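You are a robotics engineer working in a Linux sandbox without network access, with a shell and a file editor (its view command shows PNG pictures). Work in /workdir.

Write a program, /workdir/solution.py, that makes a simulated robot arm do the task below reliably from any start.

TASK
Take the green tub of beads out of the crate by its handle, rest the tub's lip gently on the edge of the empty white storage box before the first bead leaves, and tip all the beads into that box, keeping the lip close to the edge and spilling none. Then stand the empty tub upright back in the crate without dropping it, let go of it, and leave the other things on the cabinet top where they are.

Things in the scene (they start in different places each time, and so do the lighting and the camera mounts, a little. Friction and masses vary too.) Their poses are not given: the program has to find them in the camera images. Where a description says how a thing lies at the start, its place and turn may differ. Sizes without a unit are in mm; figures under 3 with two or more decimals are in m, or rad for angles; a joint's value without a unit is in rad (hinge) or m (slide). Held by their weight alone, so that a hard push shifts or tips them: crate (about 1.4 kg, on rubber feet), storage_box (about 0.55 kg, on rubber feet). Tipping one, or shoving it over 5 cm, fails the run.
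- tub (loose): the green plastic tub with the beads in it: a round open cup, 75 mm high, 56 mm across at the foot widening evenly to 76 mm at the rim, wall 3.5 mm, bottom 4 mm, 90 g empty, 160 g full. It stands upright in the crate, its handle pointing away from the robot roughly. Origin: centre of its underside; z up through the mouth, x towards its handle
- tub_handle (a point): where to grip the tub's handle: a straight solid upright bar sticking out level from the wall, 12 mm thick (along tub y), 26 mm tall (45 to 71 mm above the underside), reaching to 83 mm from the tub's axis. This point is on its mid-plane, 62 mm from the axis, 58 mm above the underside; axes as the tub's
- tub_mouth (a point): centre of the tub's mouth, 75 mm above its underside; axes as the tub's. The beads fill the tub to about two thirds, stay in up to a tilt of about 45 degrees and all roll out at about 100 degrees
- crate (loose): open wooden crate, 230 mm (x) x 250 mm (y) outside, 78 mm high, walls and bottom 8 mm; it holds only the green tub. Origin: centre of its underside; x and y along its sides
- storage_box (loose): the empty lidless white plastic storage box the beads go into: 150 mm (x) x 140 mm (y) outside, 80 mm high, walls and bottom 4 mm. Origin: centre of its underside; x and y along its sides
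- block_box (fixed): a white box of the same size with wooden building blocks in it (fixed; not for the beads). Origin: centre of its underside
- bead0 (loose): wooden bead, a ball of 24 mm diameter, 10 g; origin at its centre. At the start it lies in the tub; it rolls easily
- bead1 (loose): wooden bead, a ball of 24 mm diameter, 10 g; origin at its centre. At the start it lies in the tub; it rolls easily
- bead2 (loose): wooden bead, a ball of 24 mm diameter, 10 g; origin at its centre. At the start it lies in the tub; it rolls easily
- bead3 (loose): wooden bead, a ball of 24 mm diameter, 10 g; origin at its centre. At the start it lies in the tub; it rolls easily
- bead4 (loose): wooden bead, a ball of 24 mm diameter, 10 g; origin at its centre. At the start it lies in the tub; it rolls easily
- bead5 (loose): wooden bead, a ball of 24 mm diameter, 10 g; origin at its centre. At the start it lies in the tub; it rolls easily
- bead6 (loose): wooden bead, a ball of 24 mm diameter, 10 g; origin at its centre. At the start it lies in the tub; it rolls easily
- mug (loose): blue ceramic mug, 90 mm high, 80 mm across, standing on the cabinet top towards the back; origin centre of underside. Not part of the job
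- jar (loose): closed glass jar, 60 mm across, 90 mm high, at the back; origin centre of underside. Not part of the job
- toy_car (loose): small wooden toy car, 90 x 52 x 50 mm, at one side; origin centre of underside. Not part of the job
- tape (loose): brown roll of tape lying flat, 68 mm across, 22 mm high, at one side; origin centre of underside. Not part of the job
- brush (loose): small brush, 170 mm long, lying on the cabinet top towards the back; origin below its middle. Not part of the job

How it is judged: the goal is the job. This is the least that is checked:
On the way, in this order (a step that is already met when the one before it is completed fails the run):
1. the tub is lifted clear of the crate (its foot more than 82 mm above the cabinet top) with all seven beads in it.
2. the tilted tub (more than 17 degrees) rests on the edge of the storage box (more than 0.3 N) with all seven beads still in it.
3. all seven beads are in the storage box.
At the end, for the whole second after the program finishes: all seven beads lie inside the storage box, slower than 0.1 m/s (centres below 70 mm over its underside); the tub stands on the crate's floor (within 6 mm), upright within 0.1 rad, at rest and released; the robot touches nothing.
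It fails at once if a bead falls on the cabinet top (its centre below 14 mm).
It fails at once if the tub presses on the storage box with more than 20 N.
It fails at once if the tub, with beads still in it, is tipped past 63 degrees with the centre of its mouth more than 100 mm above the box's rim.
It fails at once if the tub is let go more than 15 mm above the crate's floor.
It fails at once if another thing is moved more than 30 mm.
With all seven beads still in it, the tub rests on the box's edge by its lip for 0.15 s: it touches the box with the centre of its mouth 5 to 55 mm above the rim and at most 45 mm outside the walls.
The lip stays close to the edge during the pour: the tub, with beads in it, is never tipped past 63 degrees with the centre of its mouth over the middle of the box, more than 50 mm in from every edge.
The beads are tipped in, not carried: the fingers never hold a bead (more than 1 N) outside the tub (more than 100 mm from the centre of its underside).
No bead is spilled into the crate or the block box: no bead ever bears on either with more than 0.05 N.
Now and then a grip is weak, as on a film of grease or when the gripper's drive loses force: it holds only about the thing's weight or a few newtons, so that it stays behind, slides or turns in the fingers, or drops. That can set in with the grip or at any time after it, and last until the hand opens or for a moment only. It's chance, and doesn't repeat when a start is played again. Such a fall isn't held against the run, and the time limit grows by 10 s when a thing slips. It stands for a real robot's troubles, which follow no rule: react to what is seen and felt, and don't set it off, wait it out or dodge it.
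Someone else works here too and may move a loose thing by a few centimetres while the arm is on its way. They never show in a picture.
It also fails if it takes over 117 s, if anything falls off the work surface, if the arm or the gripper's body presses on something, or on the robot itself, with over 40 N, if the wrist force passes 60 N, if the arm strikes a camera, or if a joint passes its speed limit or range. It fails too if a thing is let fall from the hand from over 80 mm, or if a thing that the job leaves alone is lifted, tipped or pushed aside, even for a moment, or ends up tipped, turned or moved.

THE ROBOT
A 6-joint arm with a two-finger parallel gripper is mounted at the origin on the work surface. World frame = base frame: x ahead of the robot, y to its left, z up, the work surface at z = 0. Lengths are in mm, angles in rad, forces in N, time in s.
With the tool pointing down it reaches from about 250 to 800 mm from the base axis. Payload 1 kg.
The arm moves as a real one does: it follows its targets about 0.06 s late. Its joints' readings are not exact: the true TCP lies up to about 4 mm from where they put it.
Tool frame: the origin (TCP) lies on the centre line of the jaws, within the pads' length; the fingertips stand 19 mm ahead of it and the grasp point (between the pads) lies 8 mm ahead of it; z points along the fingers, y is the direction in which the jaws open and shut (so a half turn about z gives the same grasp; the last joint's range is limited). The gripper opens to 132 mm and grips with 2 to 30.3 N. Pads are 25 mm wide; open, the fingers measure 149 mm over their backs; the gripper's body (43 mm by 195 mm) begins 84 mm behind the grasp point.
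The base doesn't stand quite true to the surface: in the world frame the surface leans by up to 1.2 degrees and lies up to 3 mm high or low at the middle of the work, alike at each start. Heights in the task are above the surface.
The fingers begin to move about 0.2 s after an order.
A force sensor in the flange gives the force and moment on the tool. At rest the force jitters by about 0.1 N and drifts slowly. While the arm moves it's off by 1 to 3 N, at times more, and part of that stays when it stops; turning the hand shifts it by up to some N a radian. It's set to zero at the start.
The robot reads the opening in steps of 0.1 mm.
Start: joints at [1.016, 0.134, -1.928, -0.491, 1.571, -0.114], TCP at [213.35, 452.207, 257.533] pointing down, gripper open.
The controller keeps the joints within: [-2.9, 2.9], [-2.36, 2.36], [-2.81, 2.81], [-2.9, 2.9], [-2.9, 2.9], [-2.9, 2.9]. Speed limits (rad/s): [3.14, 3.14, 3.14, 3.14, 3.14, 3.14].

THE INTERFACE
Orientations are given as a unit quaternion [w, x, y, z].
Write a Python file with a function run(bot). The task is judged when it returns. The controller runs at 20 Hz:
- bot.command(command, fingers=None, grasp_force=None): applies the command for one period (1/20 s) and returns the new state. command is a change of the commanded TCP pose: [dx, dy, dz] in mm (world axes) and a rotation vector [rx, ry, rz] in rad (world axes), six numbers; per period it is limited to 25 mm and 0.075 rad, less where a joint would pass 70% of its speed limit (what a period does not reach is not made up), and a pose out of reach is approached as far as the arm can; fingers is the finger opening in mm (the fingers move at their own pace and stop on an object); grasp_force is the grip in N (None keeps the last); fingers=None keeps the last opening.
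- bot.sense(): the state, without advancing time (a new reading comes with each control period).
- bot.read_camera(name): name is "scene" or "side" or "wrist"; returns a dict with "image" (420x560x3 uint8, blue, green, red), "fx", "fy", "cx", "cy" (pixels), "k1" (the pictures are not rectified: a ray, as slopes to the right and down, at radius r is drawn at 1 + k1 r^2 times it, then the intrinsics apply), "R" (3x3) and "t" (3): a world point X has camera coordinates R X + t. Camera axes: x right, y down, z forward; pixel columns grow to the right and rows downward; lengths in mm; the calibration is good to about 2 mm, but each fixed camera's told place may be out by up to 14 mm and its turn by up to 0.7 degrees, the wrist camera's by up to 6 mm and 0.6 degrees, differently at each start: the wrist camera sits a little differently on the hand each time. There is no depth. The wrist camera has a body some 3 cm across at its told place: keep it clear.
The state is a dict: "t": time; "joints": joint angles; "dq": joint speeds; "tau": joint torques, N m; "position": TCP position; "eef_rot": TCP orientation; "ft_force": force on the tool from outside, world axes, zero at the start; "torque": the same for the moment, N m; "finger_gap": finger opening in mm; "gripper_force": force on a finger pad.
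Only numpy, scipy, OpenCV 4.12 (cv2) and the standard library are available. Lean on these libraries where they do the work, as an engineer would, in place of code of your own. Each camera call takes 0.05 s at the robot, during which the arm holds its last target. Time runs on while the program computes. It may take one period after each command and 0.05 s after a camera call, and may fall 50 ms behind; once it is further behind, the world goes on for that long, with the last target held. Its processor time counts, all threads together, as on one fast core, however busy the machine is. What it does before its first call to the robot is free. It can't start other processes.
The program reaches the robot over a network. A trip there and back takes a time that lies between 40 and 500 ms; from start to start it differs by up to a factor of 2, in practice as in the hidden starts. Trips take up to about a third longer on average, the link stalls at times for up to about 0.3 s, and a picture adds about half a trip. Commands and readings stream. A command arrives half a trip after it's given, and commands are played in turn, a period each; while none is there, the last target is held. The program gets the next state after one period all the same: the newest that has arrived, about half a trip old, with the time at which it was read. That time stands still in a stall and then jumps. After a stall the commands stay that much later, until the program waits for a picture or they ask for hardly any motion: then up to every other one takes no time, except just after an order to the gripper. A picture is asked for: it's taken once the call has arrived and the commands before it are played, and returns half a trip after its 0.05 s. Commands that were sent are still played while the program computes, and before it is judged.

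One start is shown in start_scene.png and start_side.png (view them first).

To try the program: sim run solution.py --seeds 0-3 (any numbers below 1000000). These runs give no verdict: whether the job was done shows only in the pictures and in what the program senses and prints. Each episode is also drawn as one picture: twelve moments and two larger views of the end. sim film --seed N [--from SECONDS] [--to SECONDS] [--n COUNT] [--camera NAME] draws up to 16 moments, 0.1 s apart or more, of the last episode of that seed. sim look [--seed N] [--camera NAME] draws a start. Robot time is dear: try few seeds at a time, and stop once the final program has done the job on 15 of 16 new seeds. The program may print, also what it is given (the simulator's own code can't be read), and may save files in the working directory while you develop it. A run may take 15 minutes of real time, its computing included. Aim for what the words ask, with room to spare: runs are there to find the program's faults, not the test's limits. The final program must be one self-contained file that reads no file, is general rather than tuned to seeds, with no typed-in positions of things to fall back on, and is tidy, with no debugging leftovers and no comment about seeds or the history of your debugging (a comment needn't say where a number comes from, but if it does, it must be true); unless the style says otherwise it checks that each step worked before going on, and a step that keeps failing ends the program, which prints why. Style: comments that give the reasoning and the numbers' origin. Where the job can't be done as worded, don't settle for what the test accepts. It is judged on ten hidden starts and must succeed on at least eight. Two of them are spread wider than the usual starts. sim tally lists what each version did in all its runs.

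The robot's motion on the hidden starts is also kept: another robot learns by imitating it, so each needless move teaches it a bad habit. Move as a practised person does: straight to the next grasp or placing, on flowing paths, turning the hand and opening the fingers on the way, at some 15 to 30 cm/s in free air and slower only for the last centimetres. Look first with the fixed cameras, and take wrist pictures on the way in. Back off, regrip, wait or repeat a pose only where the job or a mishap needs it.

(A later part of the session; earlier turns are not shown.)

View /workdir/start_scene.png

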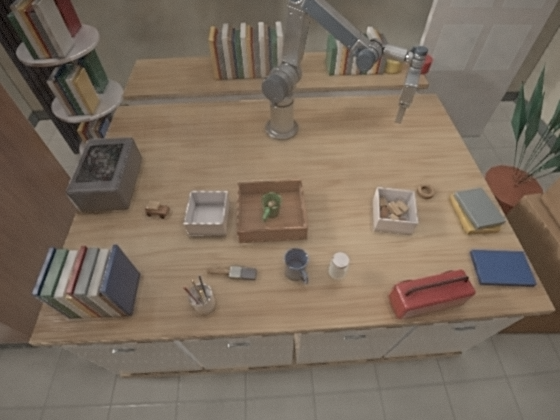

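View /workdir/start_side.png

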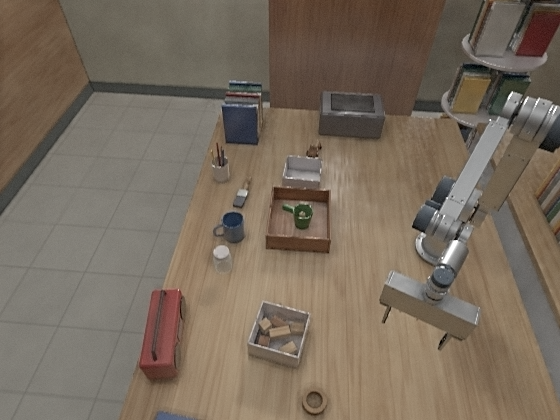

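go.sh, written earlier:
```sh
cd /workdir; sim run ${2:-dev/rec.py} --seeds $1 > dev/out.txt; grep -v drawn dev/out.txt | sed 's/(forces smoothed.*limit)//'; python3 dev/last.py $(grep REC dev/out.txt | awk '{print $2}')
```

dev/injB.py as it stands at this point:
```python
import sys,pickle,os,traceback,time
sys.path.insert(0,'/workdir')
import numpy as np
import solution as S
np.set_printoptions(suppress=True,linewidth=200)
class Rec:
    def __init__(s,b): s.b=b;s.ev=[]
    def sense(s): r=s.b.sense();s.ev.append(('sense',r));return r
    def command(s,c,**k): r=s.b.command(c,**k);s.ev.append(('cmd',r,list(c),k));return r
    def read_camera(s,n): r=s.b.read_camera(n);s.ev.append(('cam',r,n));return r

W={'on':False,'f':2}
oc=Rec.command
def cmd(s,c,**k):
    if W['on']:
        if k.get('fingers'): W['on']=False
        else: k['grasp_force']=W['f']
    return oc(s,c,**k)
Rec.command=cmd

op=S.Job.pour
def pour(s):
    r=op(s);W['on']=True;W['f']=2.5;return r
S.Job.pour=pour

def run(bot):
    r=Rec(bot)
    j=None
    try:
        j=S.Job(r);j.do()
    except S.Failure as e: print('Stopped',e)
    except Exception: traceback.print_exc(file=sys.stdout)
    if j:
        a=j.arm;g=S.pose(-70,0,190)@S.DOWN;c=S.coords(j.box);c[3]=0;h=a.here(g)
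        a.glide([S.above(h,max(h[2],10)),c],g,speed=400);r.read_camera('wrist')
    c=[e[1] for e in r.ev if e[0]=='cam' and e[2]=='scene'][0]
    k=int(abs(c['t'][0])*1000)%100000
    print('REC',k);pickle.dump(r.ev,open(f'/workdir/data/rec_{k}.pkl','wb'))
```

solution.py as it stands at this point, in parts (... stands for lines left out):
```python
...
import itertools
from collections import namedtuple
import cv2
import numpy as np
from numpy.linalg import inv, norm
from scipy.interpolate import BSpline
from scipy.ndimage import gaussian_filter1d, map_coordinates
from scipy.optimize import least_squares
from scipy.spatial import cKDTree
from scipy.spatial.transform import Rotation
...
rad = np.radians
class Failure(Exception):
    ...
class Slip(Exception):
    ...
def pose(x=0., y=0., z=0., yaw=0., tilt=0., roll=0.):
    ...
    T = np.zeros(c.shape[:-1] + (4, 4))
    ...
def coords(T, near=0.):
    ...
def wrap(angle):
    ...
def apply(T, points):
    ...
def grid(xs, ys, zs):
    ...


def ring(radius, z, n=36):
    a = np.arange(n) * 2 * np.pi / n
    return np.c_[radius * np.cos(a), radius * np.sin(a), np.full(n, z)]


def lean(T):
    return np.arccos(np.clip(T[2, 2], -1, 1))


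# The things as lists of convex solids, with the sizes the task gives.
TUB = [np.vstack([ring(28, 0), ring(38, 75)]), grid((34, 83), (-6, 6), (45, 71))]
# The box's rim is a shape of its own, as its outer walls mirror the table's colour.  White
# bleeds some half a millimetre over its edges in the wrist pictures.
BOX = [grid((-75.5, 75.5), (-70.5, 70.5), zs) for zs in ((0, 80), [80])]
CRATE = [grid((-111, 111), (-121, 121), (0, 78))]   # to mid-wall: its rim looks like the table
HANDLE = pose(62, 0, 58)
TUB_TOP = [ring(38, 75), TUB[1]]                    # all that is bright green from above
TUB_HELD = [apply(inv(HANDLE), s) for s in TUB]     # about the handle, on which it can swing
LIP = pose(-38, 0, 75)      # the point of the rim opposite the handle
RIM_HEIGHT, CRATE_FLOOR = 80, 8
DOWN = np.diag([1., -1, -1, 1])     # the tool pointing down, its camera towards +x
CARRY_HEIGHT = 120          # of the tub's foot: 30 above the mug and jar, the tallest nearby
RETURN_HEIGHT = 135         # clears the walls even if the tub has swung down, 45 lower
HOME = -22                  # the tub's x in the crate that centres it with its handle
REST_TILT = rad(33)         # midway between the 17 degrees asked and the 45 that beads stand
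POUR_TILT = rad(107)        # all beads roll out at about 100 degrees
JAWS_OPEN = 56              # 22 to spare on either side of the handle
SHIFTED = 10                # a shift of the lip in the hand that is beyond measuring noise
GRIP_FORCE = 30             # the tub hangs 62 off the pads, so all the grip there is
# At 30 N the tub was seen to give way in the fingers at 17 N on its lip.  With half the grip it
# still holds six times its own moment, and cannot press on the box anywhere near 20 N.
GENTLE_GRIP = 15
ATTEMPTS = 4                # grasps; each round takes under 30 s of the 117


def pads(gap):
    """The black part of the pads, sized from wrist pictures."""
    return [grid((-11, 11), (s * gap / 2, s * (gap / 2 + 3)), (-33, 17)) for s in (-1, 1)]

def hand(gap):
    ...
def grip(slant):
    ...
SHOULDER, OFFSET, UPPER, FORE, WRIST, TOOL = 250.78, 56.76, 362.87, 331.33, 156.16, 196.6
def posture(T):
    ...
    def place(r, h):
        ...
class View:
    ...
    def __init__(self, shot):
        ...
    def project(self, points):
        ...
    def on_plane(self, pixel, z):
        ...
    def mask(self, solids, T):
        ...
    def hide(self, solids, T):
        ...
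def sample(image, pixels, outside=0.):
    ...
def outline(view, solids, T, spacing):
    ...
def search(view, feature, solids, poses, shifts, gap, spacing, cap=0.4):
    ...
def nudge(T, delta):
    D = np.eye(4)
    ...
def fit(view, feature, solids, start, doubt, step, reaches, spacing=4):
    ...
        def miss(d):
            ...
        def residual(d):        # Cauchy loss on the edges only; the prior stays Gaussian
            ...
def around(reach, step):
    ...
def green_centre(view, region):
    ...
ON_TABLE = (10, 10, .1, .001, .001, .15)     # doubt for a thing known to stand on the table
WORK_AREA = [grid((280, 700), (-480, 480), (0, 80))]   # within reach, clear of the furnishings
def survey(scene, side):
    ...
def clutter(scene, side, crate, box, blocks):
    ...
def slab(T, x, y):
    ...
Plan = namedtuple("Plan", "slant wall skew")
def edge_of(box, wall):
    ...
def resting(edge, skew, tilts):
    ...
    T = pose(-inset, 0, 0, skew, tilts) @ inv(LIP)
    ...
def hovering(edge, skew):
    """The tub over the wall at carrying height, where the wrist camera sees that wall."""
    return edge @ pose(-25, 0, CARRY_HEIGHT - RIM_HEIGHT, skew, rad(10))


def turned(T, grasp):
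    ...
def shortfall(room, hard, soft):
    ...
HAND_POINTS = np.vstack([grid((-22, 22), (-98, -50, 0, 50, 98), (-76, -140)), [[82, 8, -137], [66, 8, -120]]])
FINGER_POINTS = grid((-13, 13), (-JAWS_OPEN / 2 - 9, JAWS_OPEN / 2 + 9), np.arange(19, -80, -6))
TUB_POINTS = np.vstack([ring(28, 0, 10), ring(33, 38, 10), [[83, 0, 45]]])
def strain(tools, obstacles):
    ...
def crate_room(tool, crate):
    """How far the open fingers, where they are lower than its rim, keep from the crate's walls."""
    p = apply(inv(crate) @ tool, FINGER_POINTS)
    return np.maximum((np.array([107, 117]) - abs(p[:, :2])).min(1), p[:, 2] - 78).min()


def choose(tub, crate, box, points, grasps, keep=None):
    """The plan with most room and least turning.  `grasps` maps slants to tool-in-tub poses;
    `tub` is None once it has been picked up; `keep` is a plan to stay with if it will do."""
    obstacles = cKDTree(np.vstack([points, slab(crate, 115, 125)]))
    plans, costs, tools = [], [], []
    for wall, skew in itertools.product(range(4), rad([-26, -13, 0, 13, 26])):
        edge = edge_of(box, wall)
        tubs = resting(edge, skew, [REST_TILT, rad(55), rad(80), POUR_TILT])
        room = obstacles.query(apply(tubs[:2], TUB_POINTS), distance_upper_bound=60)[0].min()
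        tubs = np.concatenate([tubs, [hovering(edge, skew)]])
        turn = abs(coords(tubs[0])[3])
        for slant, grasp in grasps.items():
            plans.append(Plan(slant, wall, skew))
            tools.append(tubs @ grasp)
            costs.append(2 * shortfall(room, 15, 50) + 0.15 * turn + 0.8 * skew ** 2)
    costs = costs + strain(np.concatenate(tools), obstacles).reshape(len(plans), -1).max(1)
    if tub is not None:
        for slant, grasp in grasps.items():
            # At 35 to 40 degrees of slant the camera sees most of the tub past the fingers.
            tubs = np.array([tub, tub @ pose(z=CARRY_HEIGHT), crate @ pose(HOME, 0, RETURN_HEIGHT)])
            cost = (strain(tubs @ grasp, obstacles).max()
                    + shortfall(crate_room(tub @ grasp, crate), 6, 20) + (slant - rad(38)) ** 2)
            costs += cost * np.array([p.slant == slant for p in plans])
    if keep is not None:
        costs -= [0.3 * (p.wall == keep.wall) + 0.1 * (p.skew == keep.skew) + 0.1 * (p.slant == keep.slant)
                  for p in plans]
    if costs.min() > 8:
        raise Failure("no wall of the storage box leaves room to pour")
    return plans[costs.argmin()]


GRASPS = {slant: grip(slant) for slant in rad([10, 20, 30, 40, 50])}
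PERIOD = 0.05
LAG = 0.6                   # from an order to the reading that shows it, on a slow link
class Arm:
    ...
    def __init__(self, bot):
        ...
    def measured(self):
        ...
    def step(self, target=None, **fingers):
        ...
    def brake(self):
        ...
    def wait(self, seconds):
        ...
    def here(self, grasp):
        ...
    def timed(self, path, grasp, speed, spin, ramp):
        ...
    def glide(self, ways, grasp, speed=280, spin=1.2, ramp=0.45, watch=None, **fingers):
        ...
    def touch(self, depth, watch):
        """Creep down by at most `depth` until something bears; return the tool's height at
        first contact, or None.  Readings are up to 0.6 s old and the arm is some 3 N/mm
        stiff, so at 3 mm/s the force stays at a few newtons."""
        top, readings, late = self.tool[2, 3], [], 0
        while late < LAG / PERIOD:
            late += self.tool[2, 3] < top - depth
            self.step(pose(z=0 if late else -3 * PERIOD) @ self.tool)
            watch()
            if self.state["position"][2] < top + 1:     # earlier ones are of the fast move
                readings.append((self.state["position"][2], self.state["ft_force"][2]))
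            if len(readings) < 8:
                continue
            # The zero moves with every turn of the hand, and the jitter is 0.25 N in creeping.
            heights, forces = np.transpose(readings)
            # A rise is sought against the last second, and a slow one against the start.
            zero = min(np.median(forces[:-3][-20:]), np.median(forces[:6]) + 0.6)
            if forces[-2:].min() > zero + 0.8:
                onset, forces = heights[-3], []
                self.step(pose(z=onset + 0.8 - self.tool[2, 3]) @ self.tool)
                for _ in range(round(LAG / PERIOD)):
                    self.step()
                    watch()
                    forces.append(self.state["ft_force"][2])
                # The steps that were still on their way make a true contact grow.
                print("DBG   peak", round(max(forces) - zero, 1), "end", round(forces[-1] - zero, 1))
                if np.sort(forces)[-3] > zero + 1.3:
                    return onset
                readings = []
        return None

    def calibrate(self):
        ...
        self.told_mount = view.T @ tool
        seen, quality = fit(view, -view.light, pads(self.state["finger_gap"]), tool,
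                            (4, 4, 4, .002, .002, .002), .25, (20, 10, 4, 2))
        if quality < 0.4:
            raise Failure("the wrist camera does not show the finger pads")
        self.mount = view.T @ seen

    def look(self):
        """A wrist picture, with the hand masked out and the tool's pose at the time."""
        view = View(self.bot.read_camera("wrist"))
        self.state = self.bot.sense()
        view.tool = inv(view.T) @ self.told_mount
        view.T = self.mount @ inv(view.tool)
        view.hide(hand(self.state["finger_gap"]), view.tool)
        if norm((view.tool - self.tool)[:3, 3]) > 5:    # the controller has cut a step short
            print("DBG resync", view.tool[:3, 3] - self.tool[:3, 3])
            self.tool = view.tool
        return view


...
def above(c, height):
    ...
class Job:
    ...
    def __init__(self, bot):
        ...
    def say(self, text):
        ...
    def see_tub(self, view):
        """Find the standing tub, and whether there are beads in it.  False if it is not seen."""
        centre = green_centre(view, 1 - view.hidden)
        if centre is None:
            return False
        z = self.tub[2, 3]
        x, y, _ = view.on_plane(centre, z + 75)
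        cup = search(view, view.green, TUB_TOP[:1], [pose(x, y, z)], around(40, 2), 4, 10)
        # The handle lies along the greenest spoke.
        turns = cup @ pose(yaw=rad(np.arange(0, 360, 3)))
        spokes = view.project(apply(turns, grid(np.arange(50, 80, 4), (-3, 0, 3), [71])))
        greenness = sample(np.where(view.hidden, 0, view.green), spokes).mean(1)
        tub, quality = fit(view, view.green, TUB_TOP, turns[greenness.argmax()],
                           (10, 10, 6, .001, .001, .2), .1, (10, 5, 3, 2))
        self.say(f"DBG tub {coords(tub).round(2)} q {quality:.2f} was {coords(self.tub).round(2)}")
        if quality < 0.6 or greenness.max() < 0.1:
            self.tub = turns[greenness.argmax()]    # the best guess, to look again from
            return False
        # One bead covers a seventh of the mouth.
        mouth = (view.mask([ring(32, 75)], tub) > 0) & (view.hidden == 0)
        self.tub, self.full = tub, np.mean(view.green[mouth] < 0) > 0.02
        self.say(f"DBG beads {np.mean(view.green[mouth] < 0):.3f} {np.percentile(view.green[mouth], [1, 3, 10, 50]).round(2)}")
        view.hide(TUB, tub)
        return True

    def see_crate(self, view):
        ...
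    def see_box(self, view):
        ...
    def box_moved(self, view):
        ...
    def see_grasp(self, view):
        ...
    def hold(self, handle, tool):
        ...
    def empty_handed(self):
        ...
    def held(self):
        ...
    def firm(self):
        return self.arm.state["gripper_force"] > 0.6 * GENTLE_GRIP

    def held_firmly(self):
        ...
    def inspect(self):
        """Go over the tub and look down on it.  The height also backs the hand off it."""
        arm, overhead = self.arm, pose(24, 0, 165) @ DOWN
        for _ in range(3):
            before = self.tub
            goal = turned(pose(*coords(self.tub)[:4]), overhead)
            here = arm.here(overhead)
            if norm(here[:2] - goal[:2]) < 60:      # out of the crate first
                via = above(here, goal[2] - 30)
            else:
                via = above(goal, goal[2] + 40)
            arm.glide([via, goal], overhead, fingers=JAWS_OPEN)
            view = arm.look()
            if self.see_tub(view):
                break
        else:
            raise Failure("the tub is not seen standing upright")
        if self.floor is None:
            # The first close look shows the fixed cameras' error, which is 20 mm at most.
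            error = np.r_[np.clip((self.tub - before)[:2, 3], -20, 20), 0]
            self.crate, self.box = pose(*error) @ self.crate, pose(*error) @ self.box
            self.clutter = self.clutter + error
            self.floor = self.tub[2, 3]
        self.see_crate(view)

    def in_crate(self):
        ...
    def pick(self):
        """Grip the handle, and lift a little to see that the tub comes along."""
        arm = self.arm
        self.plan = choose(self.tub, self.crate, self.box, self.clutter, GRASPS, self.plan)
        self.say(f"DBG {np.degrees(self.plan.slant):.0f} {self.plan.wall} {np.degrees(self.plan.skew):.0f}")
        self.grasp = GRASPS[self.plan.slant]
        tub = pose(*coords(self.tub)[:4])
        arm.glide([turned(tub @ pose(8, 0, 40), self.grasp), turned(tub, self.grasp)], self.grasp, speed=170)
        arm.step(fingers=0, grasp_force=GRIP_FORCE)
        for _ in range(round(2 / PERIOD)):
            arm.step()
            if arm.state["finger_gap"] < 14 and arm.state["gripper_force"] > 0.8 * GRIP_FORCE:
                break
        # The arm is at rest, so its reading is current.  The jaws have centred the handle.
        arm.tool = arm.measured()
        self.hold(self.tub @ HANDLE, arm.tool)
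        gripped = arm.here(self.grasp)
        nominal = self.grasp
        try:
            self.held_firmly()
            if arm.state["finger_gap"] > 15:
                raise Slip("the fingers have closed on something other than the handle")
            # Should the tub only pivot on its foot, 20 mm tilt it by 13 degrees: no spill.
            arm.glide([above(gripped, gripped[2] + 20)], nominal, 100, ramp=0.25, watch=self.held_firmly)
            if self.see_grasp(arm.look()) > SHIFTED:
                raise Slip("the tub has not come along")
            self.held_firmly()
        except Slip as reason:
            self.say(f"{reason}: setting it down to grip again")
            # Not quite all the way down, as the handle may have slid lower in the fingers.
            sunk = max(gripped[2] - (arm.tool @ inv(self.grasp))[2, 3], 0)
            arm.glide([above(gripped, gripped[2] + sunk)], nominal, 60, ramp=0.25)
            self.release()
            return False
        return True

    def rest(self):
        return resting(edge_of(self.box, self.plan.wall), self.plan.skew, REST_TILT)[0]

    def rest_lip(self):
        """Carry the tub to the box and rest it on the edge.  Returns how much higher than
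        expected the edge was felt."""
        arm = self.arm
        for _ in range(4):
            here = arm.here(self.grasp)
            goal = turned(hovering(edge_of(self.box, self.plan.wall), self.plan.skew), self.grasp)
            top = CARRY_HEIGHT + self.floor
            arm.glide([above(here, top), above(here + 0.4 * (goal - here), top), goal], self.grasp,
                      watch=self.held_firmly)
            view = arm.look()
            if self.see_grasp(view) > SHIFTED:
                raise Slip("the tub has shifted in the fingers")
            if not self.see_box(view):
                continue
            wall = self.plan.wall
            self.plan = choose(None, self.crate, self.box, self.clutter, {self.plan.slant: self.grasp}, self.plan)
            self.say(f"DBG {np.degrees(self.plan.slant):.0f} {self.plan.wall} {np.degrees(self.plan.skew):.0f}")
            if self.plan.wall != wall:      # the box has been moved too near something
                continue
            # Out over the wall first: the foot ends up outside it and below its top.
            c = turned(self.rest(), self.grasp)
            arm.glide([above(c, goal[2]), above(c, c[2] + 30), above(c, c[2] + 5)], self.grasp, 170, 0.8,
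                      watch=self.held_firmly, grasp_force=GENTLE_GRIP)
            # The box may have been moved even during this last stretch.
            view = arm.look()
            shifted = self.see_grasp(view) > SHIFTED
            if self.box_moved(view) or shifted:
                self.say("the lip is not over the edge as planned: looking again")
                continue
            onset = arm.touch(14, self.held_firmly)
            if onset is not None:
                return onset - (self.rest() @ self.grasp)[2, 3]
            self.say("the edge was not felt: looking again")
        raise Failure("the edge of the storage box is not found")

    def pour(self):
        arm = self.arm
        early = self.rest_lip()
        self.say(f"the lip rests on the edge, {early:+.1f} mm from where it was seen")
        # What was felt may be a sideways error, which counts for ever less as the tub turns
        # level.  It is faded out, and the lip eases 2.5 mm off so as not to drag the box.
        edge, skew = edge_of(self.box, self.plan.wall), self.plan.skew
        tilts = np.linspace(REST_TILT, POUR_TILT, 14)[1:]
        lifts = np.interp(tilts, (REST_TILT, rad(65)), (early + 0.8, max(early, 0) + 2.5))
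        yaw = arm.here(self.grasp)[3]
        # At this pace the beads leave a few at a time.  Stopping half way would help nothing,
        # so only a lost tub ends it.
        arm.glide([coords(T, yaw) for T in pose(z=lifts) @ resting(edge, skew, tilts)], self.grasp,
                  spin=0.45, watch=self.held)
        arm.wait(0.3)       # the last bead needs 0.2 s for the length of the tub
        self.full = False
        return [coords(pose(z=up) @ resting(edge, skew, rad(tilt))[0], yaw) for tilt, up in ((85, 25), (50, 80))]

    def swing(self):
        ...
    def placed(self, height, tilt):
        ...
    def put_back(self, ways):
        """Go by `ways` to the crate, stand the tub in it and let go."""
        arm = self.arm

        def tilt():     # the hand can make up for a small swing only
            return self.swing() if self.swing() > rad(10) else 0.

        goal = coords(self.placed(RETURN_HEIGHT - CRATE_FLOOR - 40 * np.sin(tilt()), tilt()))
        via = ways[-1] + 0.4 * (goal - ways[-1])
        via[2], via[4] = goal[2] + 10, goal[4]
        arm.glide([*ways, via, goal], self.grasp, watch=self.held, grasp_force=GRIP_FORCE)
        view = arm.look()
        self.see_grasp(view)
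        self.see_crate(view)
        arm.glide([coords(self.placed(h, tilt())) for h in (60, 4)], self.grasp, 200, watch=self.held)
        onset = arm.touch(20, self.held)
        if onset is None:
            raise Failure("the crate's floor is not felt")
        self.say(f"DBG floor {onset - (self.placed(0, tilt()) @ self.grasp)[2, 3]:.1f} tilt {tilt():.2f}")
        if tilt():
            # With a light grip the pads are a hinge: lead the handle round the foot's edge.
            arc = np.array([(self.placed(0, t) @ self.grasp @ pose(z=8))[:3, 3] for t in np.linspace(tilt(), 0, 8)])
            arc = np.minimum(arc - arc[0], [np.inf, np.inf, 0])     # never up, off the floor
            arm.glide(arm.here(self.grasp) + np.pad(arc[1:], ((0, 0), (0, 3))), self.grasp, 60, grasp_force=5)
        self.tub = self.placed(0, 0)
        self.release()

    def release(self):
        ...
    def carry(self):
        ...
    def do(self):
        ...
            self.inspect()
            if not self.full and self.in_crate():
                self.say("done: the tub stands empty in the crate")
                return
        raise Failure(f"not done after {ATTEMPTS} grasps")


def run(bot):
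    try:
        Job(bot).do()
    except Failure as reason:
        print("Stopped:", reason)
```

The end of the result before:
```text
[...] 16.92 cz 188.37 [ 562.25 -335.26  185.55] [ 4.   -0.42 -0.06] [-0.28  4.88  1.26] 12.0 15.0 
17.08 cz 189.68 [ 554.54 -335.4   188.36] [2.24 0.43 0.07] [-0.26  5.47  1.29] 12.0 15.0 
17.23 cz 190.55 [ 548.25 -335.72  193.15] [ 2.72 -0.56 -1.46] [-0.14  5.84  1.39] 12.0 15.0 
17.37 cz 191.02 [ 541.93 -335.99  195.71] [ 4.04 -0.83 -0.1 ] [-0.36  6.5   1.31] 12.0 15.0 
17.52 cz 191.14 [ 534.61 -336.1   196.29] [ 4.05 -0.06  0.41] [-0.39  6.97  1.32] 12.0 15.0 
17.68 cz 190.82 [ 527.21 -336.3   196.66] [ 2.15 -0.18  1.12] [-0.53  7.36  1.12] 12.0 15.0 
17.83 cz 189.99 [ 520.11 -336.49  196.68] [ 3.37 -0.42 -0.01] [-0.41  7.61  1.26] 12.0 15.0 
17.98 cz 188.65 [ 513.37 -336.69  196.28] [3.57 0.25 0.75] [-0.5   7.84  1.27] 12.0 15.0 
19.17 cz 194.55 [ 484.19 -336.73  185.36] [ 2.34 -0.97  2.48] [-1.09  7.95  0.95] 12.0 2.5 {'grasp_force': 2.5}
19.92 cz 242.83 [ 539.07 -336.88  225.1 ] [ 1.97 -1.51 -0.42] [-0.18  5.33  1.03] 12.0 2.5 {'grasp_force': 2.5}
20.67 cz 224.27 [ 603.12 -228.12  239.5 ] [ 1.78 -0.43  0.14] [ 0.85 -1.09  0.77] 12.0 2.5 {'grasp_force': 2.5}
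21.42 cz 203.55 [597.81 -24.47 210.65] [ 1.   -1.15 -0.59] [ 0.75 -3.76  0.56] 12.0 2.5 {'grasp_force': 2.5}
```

```bash
cd /workdir; python3 - <<'E'
s=open('solution.py').read()
def rep(a,b,n=1):
    global s
    assert s.count(a)>=1,a
    s=s.replace(a,b)
a=s.index("# At 30 N the tub was seen");b=s.index("ATTEMPTS = 4")
s=s[:a]+s[b:]
rep("> 0.6 * GENTLE_GRIP","> GRIP_FORCE / 2")
rep("watch=self.held_firmly, grasp_force=GENTLE_GRIP)","watch=self.held_firmly)")
rep("watch=self.held, grasp_force=GRIP_FORCE)","watch=self.held)")
rep('''def lean(T):
    return np.arccos(np.clip(T[2, 2], -1, 1))


''','')
rep('''    """The tub over the wall at carrying height, where the wrist camera sees that wall."""
    return edge @ pose(-25,''','''    """The tub over the box at carrying height, where the wrist camera sees the whole wall."""
    return edge @ pose(-50,''')
rep('''    return np.maximum((np.array([107, 117]) - abs(p[:, :2])).min(1), p[:, 2] - 78).min()''','''    beyond = (abs(p[:, :2]) - [111, 121]).max(1)        # the middle of the 8 mm walls
    return np.maximum(abs(beyond) - 4, p[:, 2] - 78).min()''')
rep('''            tubs = np.array([tub, tub @ pose(z=CARRY_HEIGHT), crate @ pose(HOME, 0, RETURN_HEIGHT)])
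''','''            tubs = np.concatenate([tub @ pose(z=[0, CARRY_HEIGHT]), crate @ pose(HOME, 0, [CRATE_FLOOR, RETURN_HEIGHT])])
''')
rep('''np.median(forces[:6]) + 0.6)
            if forces[-2:].min() > zero + 0.8:''','''np.median(forces[:6]) + 0.8)
            if forces[-2:].min() > zero + 1:''')
rep("> zero + 1.3:","> zero + 1.4:")
rep('''    def look(self):
        """A wrist picture, with the hand masked out and the tool's pose at the time."""''','''    def look(self, clear=False):
        """A wrist picture, with the hand masked out and the tool's pose at the time.
        `clear`: nothing can be holding the arm off its target."""''')
rep("if norm((view.tool - self.tool)[:3, 3]) > 5:    #","if clear and norm((view.tool - self.tool)[:3, 3]) > 8:  #")
rep('''            view = arm.look()
            if self.see_tub(view):
                break
''','''            view = arm.look(clear=True)
            # If the handle is far from the expected way, the hand turns up here, not on the way down.
            if self.see_tub(view) and abs(coords(inv(before) @ self.tub)[3]) < 0.6:
                break
''')
rep('''        for _ in range(3):
            before = self.tub
''','''        surveyed = self.tub
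        for _ in range(3):
            before = self.tub
''')
rep("(self.tub - before)[:2, 3]","(self.tub - surveyed)[:2, 3]")
rep('''            view = arm.look()
            if self.see_grasp(view) > SHIFTED:''','''            view = arm.look(clear=True)
            if self.see_grasp(view) > SHIFTED:''')
rep('''        view = arm.look()
        self.see_grasp(view)
        self.see_crate(view)''','''        view = arm.look(clear=True)
        self.see_grasp(view)
        self.see_crate(view)''')
rep('''        # One bead covers a seventh of the mouth.
''','''        # A last bead, at the bottom and partly hidden by the wall, fills some 4% of the mouth.
''')
rep("np.mean(view.green[mouth] < 0) > 0.02","np.mean(view.green[mouth] < 0.04) > 0.012")
a=s.index("        arm.step(fingers=0, grasp_force=GRIP_FORCE)");b=s.index("    def rest(self)")
s=s[:a]+'''        arm.step(fingers=0, grasp_force=GRIP_FORCE)
        for _ in range(round(2 / PERIOD)):
            if arm.state["finger_gap"] < 13:
                break
            arm.step()
        arm.step()
        arm.tool = arm.measured()       # the arm is at rest, so its reading is current
        self.hold(self.tub @ HANDLE, arm.tool)
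        if not 8 < arm.state["finger_gap"] < 14:
            self.say("the fingers have missed the handle")
            self.release()
            return False
        if self.firm():
            # Should the tub only pivot on its foot, 20 mm tilt it by 13 degrees: no spill.
            here = arm.here(self.grasp)
            arm.glide([above(here, here[2] + 20)], self.grasp, 100, ramp=0.25)
            if self.see_grasp(arm.look()) < SHIFTED and self.firm():
                return True
        self.say("the grip does not hold: setting the tub down to grip again")
        height = apply(arm.tool @ inv(self.grasp), TUB[0])[:, 2].min() - self.tub[2, 3]
        if height > 3 and not self.empty_handed():
            here = arm.here(self.grasp)
            arm.glide([above(here, here[2] - height + 1)], self.grasp, 60, ramp=0.25)
        self.release()
        return False

'''+s[b:]
open('solution.py','w').write(s)
r=open('dev/injB.py').read()
a=r.index("op=S.Job.pour");b=r.index("def run(bot)")
def mk(name,code): open(f'dev/{name}.py','w').write(r[:a]+code+r[b:])
mk('injA','''
op=S.Job.hold
def hold(s,*a):
    op(s,*a)
    if not hasattr(s,'x'): s.x=1;W['on']=True
S.Job.hold=hold
oh=S.Job.held_firmly
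def hf(s):
    s.n=getattr(s,'n',0)+1
    if s.n==20: s.arm.step(grasp_force=2);s.arm.wait(.15);s.arm.step(grasp_force=30)
    oh(s)
S.Job.held_firmly=hf
''')
E
bash dev/go.sh 19-20 dev/injA.py; sed -n '/^class Arm/,$p' solution.py
```

View /workdir/pics/m.png

```text
seed 19: ran (47.68 s, 0.44 s of it while the program computed)
  peaks : {'wrist_N': 9.33, 'joint_speed': 0.53}
  printed:
      3.8 s  DBG tub [476.26  71.41   4.87  -0.15  -0.     0.  ] q 1.01 was [460.16  77.6    8.    -0.17  -0.     0.  ]
      3.8 s  DBG beads 0.383 [-0.32 -0.3  -0.23  0.12]
      3.8 s  DBG crate [489.27  69.17  -3.14  -0.1    0.    -0.  ] q 0.75 was [496.73  70.37  -0.    -0.1    0.     0.  ]
      3.8 s  DBG 40 0 0
      6.6 s  DBG held [ 5.314  0.225 -1.407 -0.001  0.122 -0.007] q 0.86
      6.6 s  the grip does not hold: setting the tub down to grip again
      8.8 s  DBG tub [484.41  71.75   4.87  -0.15   0.     0.  ] q 1.01 was [476.26  71.41   4.87  -0.15  -0.     0.  ]
      8.8 s  DBG beads 0.384 [-0.33 -0.3  -0.22  0.15]
      8.8 s  DBG crate [496.79  68.73  -3.14  -0.1    0.    -0.  ] q 0.73 was [489.27  69.17  -3.14  -0.1    0.    -0.  ]
      8.8 s  DBG 40 0 0
     11.6 s  DBG held [-1.264 -0.208  2.944 -0.     0.025 -0.002] q 1.03
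     12.9 s  the grip has gone weak
     13.6 s  DBG held [  0.965  -0.054 -10.411  -0.002   1.127  -0.002] q 1.00
     13.6 s  setting the tub down in the crate
     15.4 s  DBG held [-0.356  0.066  0.438  0.     0.005 -0.002] q 1.00
     15.4 s  DBG crate [498.12  67.21  -3.26  -0.11   0.    -0.  ] q 0.77 was [496.79  68.73  -3.14  -0.1    0.    -0.  ]
    DBG   peak 6.3 end 5.2
     18.5 s  DBG floor 0.1 tilt 1.16
     23.0 s  DBG tub [515.3   66.13   5.1   -0.11  -0.     0.  ] q 1.02 was [501.73  66.81   4.87  -0.11  -0.     0.  ]
     23.0 s  DBG beads 0.484 [-0.33 -0.31 -0.26  0.02]
     23.0 s  DBG crate [496.49  68.95  -3.09  -0.1    0.     0.  ] q 0.70 was [498.12  67.21  -3.26  -0.11   0.    -0.  ]
     23.0 s  DBG 30 0 13
     25.8 s  DBG held [-0.527 -0.311  1.988  0.001  0.006 -0.005] q 0.78
     28.2 s  DBG held [-1.649 -0.259  1.017  0.001  0.027 -0.001] q 0.94
     28.2 s  DBG box [ 455.71 -307.96    3.66    0.      0.01   -0.02] q 0.99 was [ 451.53 -312.44   -0.      0.01   -0.     -0.  ]
     28.2 s  DBG 30 0 13
     29.9 s  DBG held [-0.209 -0.431 -0.57  -0.004 -0.003 -0.005] q 1.02
     29.9 s  DBG boxnear [-1.    0.83  0.06 -0.01  0.   -0.  ] q 0.88
    DBG   peak 3.2 end 3.2
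     33.0 s  the lip rests on the edge, -2.0 mm from where it was seen
     39.8 s  DBG held [-0.565 -0.011 -0.594 -0.003 -0.009 -0.004] q 0.98
     39.8 s  DBG crate [498.89  67.92  -3.25  -0.11  -0.    -0.  ] q 0.65 was [496.49  68.95  -3.09  -0.1    0.     0.  ]
    DBG   peak 7.5 end 7.3
     42.7 s  DBG floor 0.9 tilt 0.00
     44.5 s  DBG tub [477.94  71.67   4.46  -0.08  -0.     0.  ] q 1.02 was [477.6   70.19   4.87  -0.11  -0.     0.  ]
     44.5 s  DBG beads 0.000 [0.14 0.17 0.24 0.37]
     44.5 s  DBG crate [496.8   68.96  -3.09  -0.09   0.    -0.  ] q 0.68 was [498.89  67.92  -3.25  -0.11  -0.    -0.  ]
     44.5 s  done: the tub stands empty in the crate
    REC 17856
seed 20: ran (54.55 s, 0.44 s of it while the program computed)
  peaks : {'wrist_N': 8.63, 'joint_speed': 0.54}; upsets: ['storage_box was moved 26 mm at 31.1 s']
  printed:
      4.1 s  DBG tub [447.63 241.85   3.97   0.26  -0.    -0.  ] q 1.02 was [457.45 236.63   8.     0.35  -0.     0.  ]
      4.1 s  DBG beads 0.338 [-0.22 -0.19 -0.15  0.23]
      4.1 s  DBG crate [479.37 252.6   -4.18   0.     0.     0.  ] q 0.76 was [480.68 253.4   -0.01  -0.02   0.     0.  ]
      4.1 s  DBG 40 0 13
      7.2 s  DBG held [-0.251 -0.23  -2.575  0.     0.229  0.001] q 1.01
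      7.2 s  the grip does not hold: setting the tub down to grip again
      9.4 s  DBG tub [462.7  247.82   2.83   0.28  -0.     0.  ] q 1.01 was [447.63 241.85   3.97   0.26  -0.    -0.  ]
      9.4 s  DBG beads 0.371 [-0.24 -0.21 -0.17  0.21]
      9.4 s  DBG crate [479.46 252.68  -4.23   0.     0.     0.  ] q 0.78 was [479.37 252.6   -4.18   0.     0.     0.  ]
      9.4 s  DBG 40 0 13
     12.6 s  DBG held [-0.548 -0.266  1.045  0.     0.008 -0.005] q 1.02
     14.0 s  the grip has gone weak
     14.8 s  DBG held [ 3.436 -0.147 -9.77   0.     1.184 -0.002] q 1.00
     14.8 s  setting the tub down in the crate
     16.9 s  DBG held [-0.039 -0.025  0.094  0.001  0.002 -0.003] q 1.00
     16.9 s  DBG crate [482.31 244.84  -4.13  -0.01   0.    -0.  ] q 0.56 was [479.46 252.68  -4.23   0.     0.     0.  ]
    DBG   peak 9.1 end 8.5
     20.9 s  DBG floor -2.5 tilt 1.19
     25.9 s  DBG tub [493.44 245.43   3.22  -0.02  -0.     0.  ] q 0.99 was [486.31 244.8    3.97  -0.01  -0.     0.  ]
     25.9 s  DBG beads 0.424 [-0.23 -0.21 -0.18  0.09]
     25.9 s  DBG crate [479.57 249.23  -3.96   0.     0.     0.  ] q 0.71 was [482.31 244.84  -4.13  -0.01   0.    -0.  ]
     25.9 s  DBG 30 0 13
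     29.0 s  DBG held [-1.125 -0.45   1.238 -0.002  0.018 -0.003] q 0.98
     32.2 s  DBG held [-0.79  -0.543 -0.311 -0.003  0.002  0.002] q 0.98
     32.2 s  DBG box [ 549.18 -264.98    4.42    0.09   -0.     -0.02] q 1.00 was [ 561.89 -277.34    0.01    0.08   -0.     -0.  ]
     32.2 s  DBG 30 0 13
     34.1 s  DBG held [ 0.153 -0.219 -0.349 -0.002 -0.003 -0.002] q 0.98
     34.1 s  DBG boxnear [-0.04 -0.63 -0.04  0.01 -0.    0.  ] q 0.93
    DBG   peak 4.8 end 4.5
     37.4 s  the lip rests on the edge, -0.8 mm from where it was seen
     44.9 s  DBG held [-0.388 -0.083 -0.292 -0.001 -0.005 -0.003] q 1.03
     44.9 s  DBG crate [482.28 249.5   -3.95  -0.     0.    -0.  ] q 0.63 was [479.57 249.23  -3.96   0.     0.     0.  ]
    DBG   peak 9.4 end 9.4
     48.8 s  DBG floor -1.3 tilt 0.00
     50.8 s  DBG tub [461.04 250.94   2.89   0.03  -0.     0.  ] q 1.03 was [460.66 249.58   3.97  -0.    -0.     0.  ]
     50.8 s  DBG beads 0.000 [0.29 0.32 0.37 0.5 ]
     50.8 s  DBG crate [479.38 252.99  -4.23   0.     0.    -0.  ] q 0.74 was [482.28 249.5   -3.95  -0.     0.    -0.  ]
     50.8 s  done: the tub stands empty in the crate
    REC 52170
2 run
class Arm:
    """Streams smooth paths.  It steers by the commanded pose, as the readings come late."""

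    def __init__(self, bot):
        self.bot = bot
        self.state = bot.sense()
        self.tool = self.measured()
        self.motion = np.zeros(6)
        self.mount = self.told_mount = None

    def measured(self):
        T = np.eye(4)
        T[:3, :3] = Rotation.from_quat(np.roll(self.state["eef_rot"], -1)).as_matrix()
        T[:3, 3] = self.state["position"]
        return T

    def step(self, target=None, **fingers):
        target = self.tool if target is None else target
        turn = Rotation.from_matrix(target[:3, :3] @ self.tool[:3, :3].T).as_rotvec()
        self.state = self.bot.command([*(target - self.tool)[:3, 3], *turn], **fingers)
        self.motion, self.tool = np.r_[(target - self.tool)[:3, 3], turn], target

    def brake(self):
        """Run out of an interrupted move, so as not to jolt what is in the hand."""
        for motion in np.outer((0.75, 0.5, 0.25, 0), self.motion):
            target = self.tool.copy()
            target[:3, :3] = Rotation.from_rotvec(motion[3:]).as_matrix() @ target[:3, :3]
            target[:3, 3] += motion[:3]
            self.step(target)

    def wait(self, seconds):
        for _ in range(round(seconds / PERIOD)):
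            self.step()

    def here(self, grasp):
        """Coordinates of the frame that is held by `grasp`."""
        return turned(self.tool @ inv(grasp), grasp)

    def timed(self, path, grasp, speed, spin, ramp):
        """Tool poses, one a period, along a dense path, speeding up and down over `ramp` s."""
        tools = pose(*path.T) @ grasp
        joints = np.unwrap(posture(tools)[0], axis=0)
        # Joints at 1.7 rad/s stay under the 2.2 at which the controller would cut steps short.
        pace = np.max([norm(np.diff(tools[:, :3, 3], axis=0), axis=1) / speed,
                       norm(np.diff(path[:, 3:], axis=0), axis=1) / spin,
                       abs(np.diff(joints, axis=0)).max(1) / 1.7], 0)
        clock = np.r_[0, np.cumsum(pace + 1e-6)]
        ramp = min(ramp, np.sqrt(ramp * clock[-1]))
        count = int(np.ceil((max(clock[-1], ramp) + ramp) / PERIOD))
        t = (np.arange(count) + 0.5) * PERIOD
        rate = np.sin(np.pi / 2 * np.minimum(np.minimum(t, t[::-1]) / ramp, 1)) ** 2
        times = np.cumsum(rate) / rate.sum() * clock[-1]
        return pose(*[np.interp(times, clock, c) for c in path.T]) @ grasp

    def glide(self, ways, grasp, speed=280, spin=1.2, ramp=0.45, watch=None, **fingers):
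        """Move the held frame to the last of `ways`, rounding the corners at the others."""
        controls = np.array([self.here(grasp), *ways])
        degree = min(2, len(ways))
        knots = np.r_[[0] * degree, np.linspace(0, 1, len(controls) - degree + 1), [1] * degree]
        path = BSpline(knots, controls, degree)(np.linspace(0, 1, 120))
        for target in self.timed(path, grasp, speed, spin, ramp):
            self.step(target, **fingers)
            fingers = {}
            if watch:
                watch()

    def touch(self, depth, watch):
        """Creep down by at most `depth` until something bears; return the tool's height at
        first contact, or None.  Readings are up to 0.6 s old and the arm is some 3 N/mm
        stiff, so at 3 mm/s the force stays at a few newtons."""
        top, readings, late = self.tool[2, 3], [], 0
        while late < LAG / PERIOD:
            late += self.tool[2, 3] < top - depth
            self.step(pose(z=0 if late else -3 * PERIOD) @ self.tool)
            watch()
            if self.state["position"][2] < top + 1:     # earlier ones are of the fast move
                readings.append((self.state["position"][2], self.state["ft_force"][2]))
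            if len(readings) < 8:
                continue
            # The zero moves with every turn of the hand, and the jitter is 0.25 N in creeping.
            heights, forces = np.transpose(readings)
            # A rise is sought against the last second, and a slow one against the start.
            zero = min(np.median(forces[:-3][-20:]), np.median(forces[:6]) + 0.8)
            if forces[-2:].min() > zero + 1:
                onset, forces = heights[-3], []
                self.step(pose(z=onset + 0.8 - self.tool[2, 3]) @ self.tool)
                for _ in range(round(LAG / PERIOD)):
                    self.step()
                    watch()
                    forces.append(self.state["ft_force"][2])
                # The steps that were still on their way make a true contact grow.
                print("DBG   peak", round(max(forces) - zero, 1), "end", round(forces[-1] - zero, 1))
                if np.sort(forces)[-3] > zero + 1.4:
                    return onset
                readings = []
        return None

    def calibrate(self):
        """Find where the wrist camera truly sits from where it sees the pads."""
        view = View(self.bot.read_camera("wrist"))
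        self.state = self.bot.sense()
        tool = self.measured()
        self.told_mount = view.T @ tool
        seen, quality = fit(view, -view.light, pads(self.state["finger_gap"]), tool,
                            (4, 4, 4, .002, .002, .002), .25, (20, 10, 4, 2))
        if quality < 0.4:
            raise Failure("the wrist camera does not show the finger pads")
        self.mount = view.T @ seen

    def look(self, clear=False):
        """A wrist picture, with the hand masked out and the tool's pose at the time.
        `clear`: nothing can be holding the arm off its target."""
        view = View(self.bot.read_camera("wrist"))
        self.state = self.bot.sense()
        view.tool = inv(view.T) @ self.told_mount
        view.T = self.mount @ inv(view.tool)
        view.hide(hand(self.state["finger_gap"]), view.tool)
        if clear and norm((view.tool - self.tool)[:3, 3]) > 8:  # the controller has cut a step short
            print("DBG resync", view.tool[:3, 3] - self.tool[:3, 3])
            self.tool = view.tool
        return view


# ---------------------------------------------------------------- the job

def above(c, height):
    """The coordinates `c` at another height."""
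    return np.r_[c[:2], height, c[3:]]


class Job:
    """What is known of the things, and the steps of the job."""

    def __init__(self, bot):
        self.arm = Arm(bot)
        self.arm.calibrate()
        scene, side = (View(bot.read_camera(name)) for name in ("scene", "side"))
        self.tub, self.crate, self.box, self.clutter = survey(scene, side)
        self.plan = None
        self.grasp = None       # the tool in the tub's frame
        self.full = True        # beads in the tub
        self.floor = None       # height of the crate's floor

    def say(self, text):
        print(f"{self.arm.state['t']:5.1f} s  {text}")

    # -- looking

    def see_tub(self, view):
        """Find the standing tub, and whether there are beads in it.  False if it is not seen."""
        centre = green_centre(view, 1 - view.hidden)
        if centre is None:
            return False
        z = self.tub[2, 3]
        x, y, _ = view.on_plane(centre, z + 75)
        cup = search(view, view.green, TUB_TOP[:1], [pose(x, y, z)], around(40, 2), 4, 10)
        # The handle lies along the greenest spoke.
        turns = cup @ pose(yaw=rad(np.arange(0, 360, 3)))
        spokes = view.project(apply(turns, grid(np.arange(50, 80, 4), (-3, 0, 3), [71])))
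        greenness = sample(np.where(view.hidden, 0, view.green), spokes).mean(1)
        tub, quality = fit(view, view.green, TUB_TOP, turns[greenness.argmax()],
                           (10, 10, 6, .001, .001, .2), .1, (10, 5, 3, 2))
        self.say(f"DBG tub {coords(tub).round(2)} q {quality:.2f} was {coords(self.tub).round(2)}")
        if quality < 0.6 or greenness.max() < 0.1:
            self.tub = turns[greenness.argmax()]    # the best guess, to look again from
            return False
        # A last bead, at the bottom and partly hidden by the wall, fills some 4% of the mouth.
        mouth = (view.mask([ring(32, 75)], tub) > 0) & (view.hidden == 0)
        self.tub, self.full = tub, np.mean(view.green[mouth] < 0.04) > 0.012
        self.say(f"DBG beads {np.mean(view.green[mouth] < 0):.3f} {np.percentile(view.green[mouth], [1, 3, 10, 50]).round(2)}")
        view.hide(TUB, tub)
        return True

    def see_crate(self, view):
        brown = cv2.morphologyEx(view.warm, cv2.MORPH_CLOSE, np.ones((25, 25)))    # bridges glare
        x, y, _, yaw, _, _ = coords(self.crate)
        turns = pose(x, y, self.floor - CRATE_FLOOR, yaw + rad([-12, -6, 0, 6, 12]))
        crate = search(view, brown, CRATE, turns, around(48, 6), 8, 20, 0.12)
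        crate, quality = fit(view, brown, CRATE, crate, ON_TABLE, .04, (10, 5), 8)
        self.say(f"DBG crate {coords(crate).round(2)} q {quality:.2f} was {coords(self.crate).round(2)}")
        if quality > 0.4:
            self.crate = crate

    def see_box(self, view):
        box = search(view, -view.warm, BOX, self.box @ pose(yaw=rad([-14, -7, 0, 7, 14])),
                     around(70, 5), 6, 20, 0.2)
        box, quality = fit(view, -view.warm, BOX, box, (10, 10, 5, .015, .015, .1), .05, (10, 5, 3, 2))
        self.say(f"DBG box {coords(box).round(2)} q {quality:.2f} was {coords(self.box).round(2)}")
        if quality > 0.5:
            self.box = box
        return quality > 0.5

    def box_moved(self, view):
        """At the edge little more than the foot of the near wall is in view: too little to
        place the box by, but enough to tell that it is no longer where it was."""
        box = search(view, -view.warm, BOX[:1], [self.box], around(40, 2), 4, 4, 0.1)
        box, quality = fit(view, -view.warm, BOX[:1], box, ON_TABLE, .03, (5, 3), 2)
        self.say(f"DBG boxnear {coords(inv(self.box) @ box).round(2)} q {quality:.2f}")
        moved = quality > 0.5 and norm((box - self.box)[:2, 3]) > 10
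        if moved:
            self.box = box
        return moved

    def see_grasp(self, view):
        """Renew the grasp.  Returns how far the lip has shifted in the hand, infinity if the tub
        is not seen.  The pads let it only slide between them and swing about the jaws' axis."""
        expected = view.tool @ inv(self.grasp) @ HANDLE
        seen, quality = fit(view, view.green, TUB_HELD, expected, (2, 1, 2, .005, .02, .005), .06, (6, 3, 2), 3)
        if quality < 0.75:
            slides = grid(np.arange(-16, 17, 4), [0], np.arange(-20, 13, 4)) @ expected[:3, :3].T
            swings = expected @ pose(tilt=rad(np.arange(-48, 121, 6)))
            seen = search(view, view.green, TUB_HELD, swings, slides, 4, 8)
            seen, quality = fit(view, view.green, TUB_HELD, seen, (4, 1, 4, .005, .1, .005), .06, (10, 5, 3, 2), 3)
        self.say(f"DBG held {coords(inv(expected) @ seen).round(3)} q {quality:.2f}")
        if quality < 0.5:
            return np.inf
        view.hide(TUB_HELD, seen)
        self.hold(seen, view.tool)
        return norm(((seen - expected) @ inv(HANDLE) @ LIP)[:3, 3])

    def hold(self, handle, tool):
        """Set the grasp from the two poses; the jaws keep the handle centred and square."""
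        x, _, z, _, tilt, _ = coords(inv(handle) @ tool @ pose(z=8) @ DOWN)
        self.grasp = HANDLE @ pose(x, 0, z, tilt=tilt) @ DOWN @ pose(z=-8)

    # -- feeling

    def empty_handed(self):
        return self.arm.state["finger_gap"] < 8     # the handle is 12 thick

    def held(self):
        if self.empty_handed():
            raise Slip("the fingers have closed on nothing")

    def firm(self):
        return self.arm.state["gripper_force"] > GRIP_FORCE / 2

    def held_firmly(self):
        self.held()
        if not self.firm():
            raise Slip("the grip has gone weak")

    # -- steps

    def inspect(self):
        """Go over the tub and look down on it.  The height also backs the hand off it."""
        arm, overhead = self.arm, pose(24, 0, 165) @ DOWN
        surveyed = self.tub
        for _ in range(3):
            before = self.tub
            goal = turned(pose(*coords(self.tub)[:4]), overhead)
            here = arm.here(overhead)
            if norm(here[:2] - goal[:2]) < 60:      # out of the crate first
                via = above(here, goal[2] - 30)
            else:
                via = above(goal, goal[2] + 40)
            arm.glide([via, goal], overhead, fingers=JAWS_OPEN)
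            view = arm.look(clear=True)
            # If the handle is far from the expected way, the hand turns up here, not on the way down.
            if self.see_tub(view) and abs(coords(inv(before) @ self.tub)[3]) < 0.6:
                break
        else:
            raise Failure("the tub is not seen standing upright")
        if self.floor is None:
            # The first close look shows the fixed cameras' error, which is 20 mm at most.
            error = np.r_[np.clip((self.tub - surveyed)[:2, 3], -20, 20), 0]
            self.crate, self.box = pose(*error) @ self.crate, pose(*error) @ self.box
            self.clutter = self.clutter + error
            self.floor = self.tub[2, 3]
        self.see_crate(view)

    def in_crate(self):
        x, y, _ = apply(inv(self.crate), self.tub[:3, 3])
        return abs(x) < 107 and abs(y) < 117

    def pick(self):
        """Grip the handle, and lift a little to see that the tub comes along."""
        arm = self.arm
        self.plan = choose(self.tub, self.crate, self.box, self.clutter, GRASPS, self.plan)
        self.say(f"DBG {np.degrees(self.plan.slant):.0f} {self.plan.wall} {np.degrees(self.plan.skew):.0f}")
        self.grasp = GRASPS[self.plan.slant]
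        tub = pose(*coords(self.tub)[:4])
        arm.glide([turned(tub @ pose(8, 0, 40), self.grasp), turned(tub, self.grasp)], self.grasp, speed=170)
        arm.step(fingers=0, grasp_force=GRIP_FORCE)
        for _ in range(round(2 / PERIOD)):
            if arm.state["finger_gap"] < 13:
                break
            arm.step()
        arm.step()
        arm.tool = arm.measured()       # the arm is at rest, so its reading is current
        self.hold(self.tub @ HANDLE, arm.tool)
        if not 8 < arm.state["finger_gap"] < 14:
            self.say("the fingers have missed the handle")
            self.release()
            return False
        if self.firm():
            # Should the tub only pivot on its foot, 20 mm tilt it by 13 degrees: no spill.
            here = arm.here(self.grasp)
            arm.glide([above(here, here[2] + 20)], self.grasp, 100, ramp=0.25)
            if self.see_grasp(arm.look()) < SHIFTED and self.firm():
                return True
        self.say("the grip does not hold: setting the tub down to grip again")
        height = apply(arm.tool @ inv(self.grasp), TUB[0])[:, 2].min() - self.tub[2, 3]
        if height > 3 and not self.empty_handed():
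            here = arm.here(self.grasp)
            arm.glide([above(here, here[2] - height + 1)], self.grasp, 60, ramp=0.25)
        self.release()
        return False

    def rest(self):
        return resting(edge_of(self.box, self.plan.wall), self.plan.skew, REST_TILT)[0]

    def rest_lip(self):
        """Carry the tub to the box and rest it on the edge.  Returns how much higher than
        expected the edge was felt."""
        arm = self.arm
        for _ in range(4):
            here = arm.here(self.grasp)
            goal = turned(hovering(edge_of(self.box, self.plan.wall), self.plan.skew), self.grasp)
            top = CARRY_HEIGHT + self.floor
            arm.glide([above(here, top), above(here + 0.4 * (goal - here), top), goal], self.grasp,
                      watch=self.held_firmly)
            view = arm.look(clear=True)
            if self.see_grasp(view) > SHIFTED:
                raise Slip("the tub has shifted in the fingers")
            if not self.see_box(view):
                continue
            wall = self.plan.wall
            self.plan = choose(None, self.crate, self.box, self.clutter, {self.plan.slant: self.grasp}, self.plan)
            self.say(f"DBG {np.degrees(self.plan.slant):.0f} {self.plan.wall} {np.degrees(self.plan.skew):.0f}")
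            if self.plan.wall != wall:      # the box has been moved too near something
                continue
            # Out over the wall first: the foot ends up outside it and below its top.
            c = turned(self.rest(), self.grasp)
            arm.glide([above(c, goal[2]), above(c, c[2] + 30), above(c, c[2] + 5)], self.grasp, 170, 0.8,
                      watch=self.held_firmly)
            # The box may have been moved even during this last stretch.
            view = arm.look()
            shifted = self.see_grasp(view) > SHIFTED
            if self.box_moved(view) or shifted:
                self.say("the lip is not over the edge as planned: looking again")
                continue
            onset = arm.touch(14, self.held_firmly)
            if onset is not None:
                return onset - (self.rest() @ self.grasp)[2, 3]
            self.say("the edge was not felt: looking again")
        raise Failure("the edge of the storage box is not found")

    def pour(self):
        arm = self.arm
        early = self.rest_lip()
        self.say(f"the lip rests on the edge, {early:+.1f} mm from where it was seen")
        # What was felt may be a sideways error, which counts for ever less as the tub turns
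        # level.  It is faded out, and the lip eases 2.5 mm off so as not to drag the box.
        edge, skew = edge_of(self.box, self.plan.wall), self.plan.skew
        tilts = np.linspace(REST_TILT, POUR_TILT, 14)[1:]
        lifts = np.interp(tilts, (REST_TILT, rad(65)), (early + 0.8, max(early, 0) + 2.5))
        yaw = arm.here(self.grasp)[3]
        # At this pace the beads leave a few at a time.  Stopping half way would help nothing,
        # so only a lost tub ends it.
        arm.glide([coords(T, yaw) for T in pose(z=lifts) @ resting(edge, skew, tilts)], self.grasp,
                  spin=0.45, watch=self.held)
        arm.wait(0.3)       # the last bead needs 0.2 s for the length of the tub
        self.full = False
        return [coords(pose(z=up) @ resting(edge, skew, rad(tilt))[0], yaw) for tilt, up in ((85, 25), (50, 80))]

    def swing(self):
        """How far the tub has swung down in the fingers."""
        return -coords(self.grasp @ DOWN)[4] - self.plan.slant

    def placed(self, height, tilt):
        """The tub at its place in the crate, tilted about the edge of its foot, which is
        `height` above the floor.  A tilted tub needs more room on the side of its mouth."""
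        x, y, _, yaw, _, _ = coords(self.crate)
        shift = 28 * np.sin(max(self.swing(), 0))
        return pose(x, y, self.floor + height, yaw) @ pose(HOME - 28 + shift, tilt=tilt) @ pose(28)

    def put_back(self, ways):
        """Go by `ways` to the crate, stand the tub in it and let go."""
        arm = self.arm

        def tilt():     # the hand can make up for a small swing only
            return self.swing() if self.swing() > rad(10) else 0.

        goal = coords(self.placed(RETURN_HEIGHT - CRATE_FLOOR - 40 * np.sin(tilt()), tilt()))
        via = ways[-1] + 0.4 * (goal - ways[-1])
        via[2], via[4] = goal[2] + 10, goal[4]
        arm.glide([*ways, via, goal], self.grasp, watch=self.held)
        view = arm.look(clear=True)
        self.see_grasp(view)
        self.see_crate(view)
        arm.glide([coords(self.placed(h, tilt())) for h in (60, 4)], self.grasp, 200, watch=self.held)
        onset = arm.touch(20, self.held)
        if onset is None:
            raise Failure("the crate's floor is not felt")
        self.say(f"DBG floor {onset - (self.placed(0, tilt()) @ self.grasp)[2, 3]:.1f} tilt {tilt():.2f}")
        if tilt():
            # With a light grip the pads are a hinge: lead the handle round the foot's edge.
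            arc = np.array([(self.placed(0, t) @ self.grasp @ pose(z=8))[:3, 3] for t in np.linspace(tilt(), 0, 8)])
            arc = np.minimum(arc - arc[0], [np.inf, np.inf, 0])     # never up, off the floor
            arm.glide(arm.here(self.grasp) + np.pad(arc[1:], ((0, 0), (0, 3))), self.grasp, 60, grasp_force=5)
        self.tub = self.placed(0, 0)
        self.release()

    def release(self):
        self.arm.step(fingers=JAWS_OPEN)
        self.arm.wait(0.35)     # the fingers start 0.2 s after the order

    def carry(self):
        """With the tub in hand: pour if need be, and put it back.  After a slip the job goes
        on if the grip is sound again; if not, the tub is set down for a new grip."""
        arm, sound = self.arm, True
        for slips in range(3):
            try:
                here = arm.here(self.grasp)
                self.put_back(self.pour() if self.full and sound else [above(here, max(here[2], RETURN_HEIGHT))])
                return
            except Slip as reason:
                self.say(reason)
            arm.brake()
            seen = np.isfinite(self.see_grasp(arm.look()))
            if self.empty_handed():
                self.say("the tub has fallen: looking for it")
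                x, y, _, yaw, _, _ = arm.here(self.grasp)
                self.tub = pose(x, y, self.floor, yaw)
                return
            # Half the handle's height off its middle, the pads still cover half of it.
            slid = norm((inv(HANDLE) @ self.grasp @ pose(z=8))[:3, 3])
            sound = slips == 0 and seen and self.firm() and slid < 13 and abs(self.swing()) < rad(15)
            self.say("the grip is sound again" if sound else "setting the tub down in the crate")
        raise Failure("the tub keeps slipping")

    def do(self):
        self.inspect()
        for _ in range(ATTEMPTS):
            if self.pick():
                self.carry()
            self.inspect()
            if not self.full and self.in_crate():
                self.say("done: the tub stands empty in the crate")
                return
        raise Failure(f"not done after {ATTEMPTS} grasps")


def run(bot):
    try:
        Job(bot).do()
    except Failure as reason:
        print("Stopped:", reason)
```

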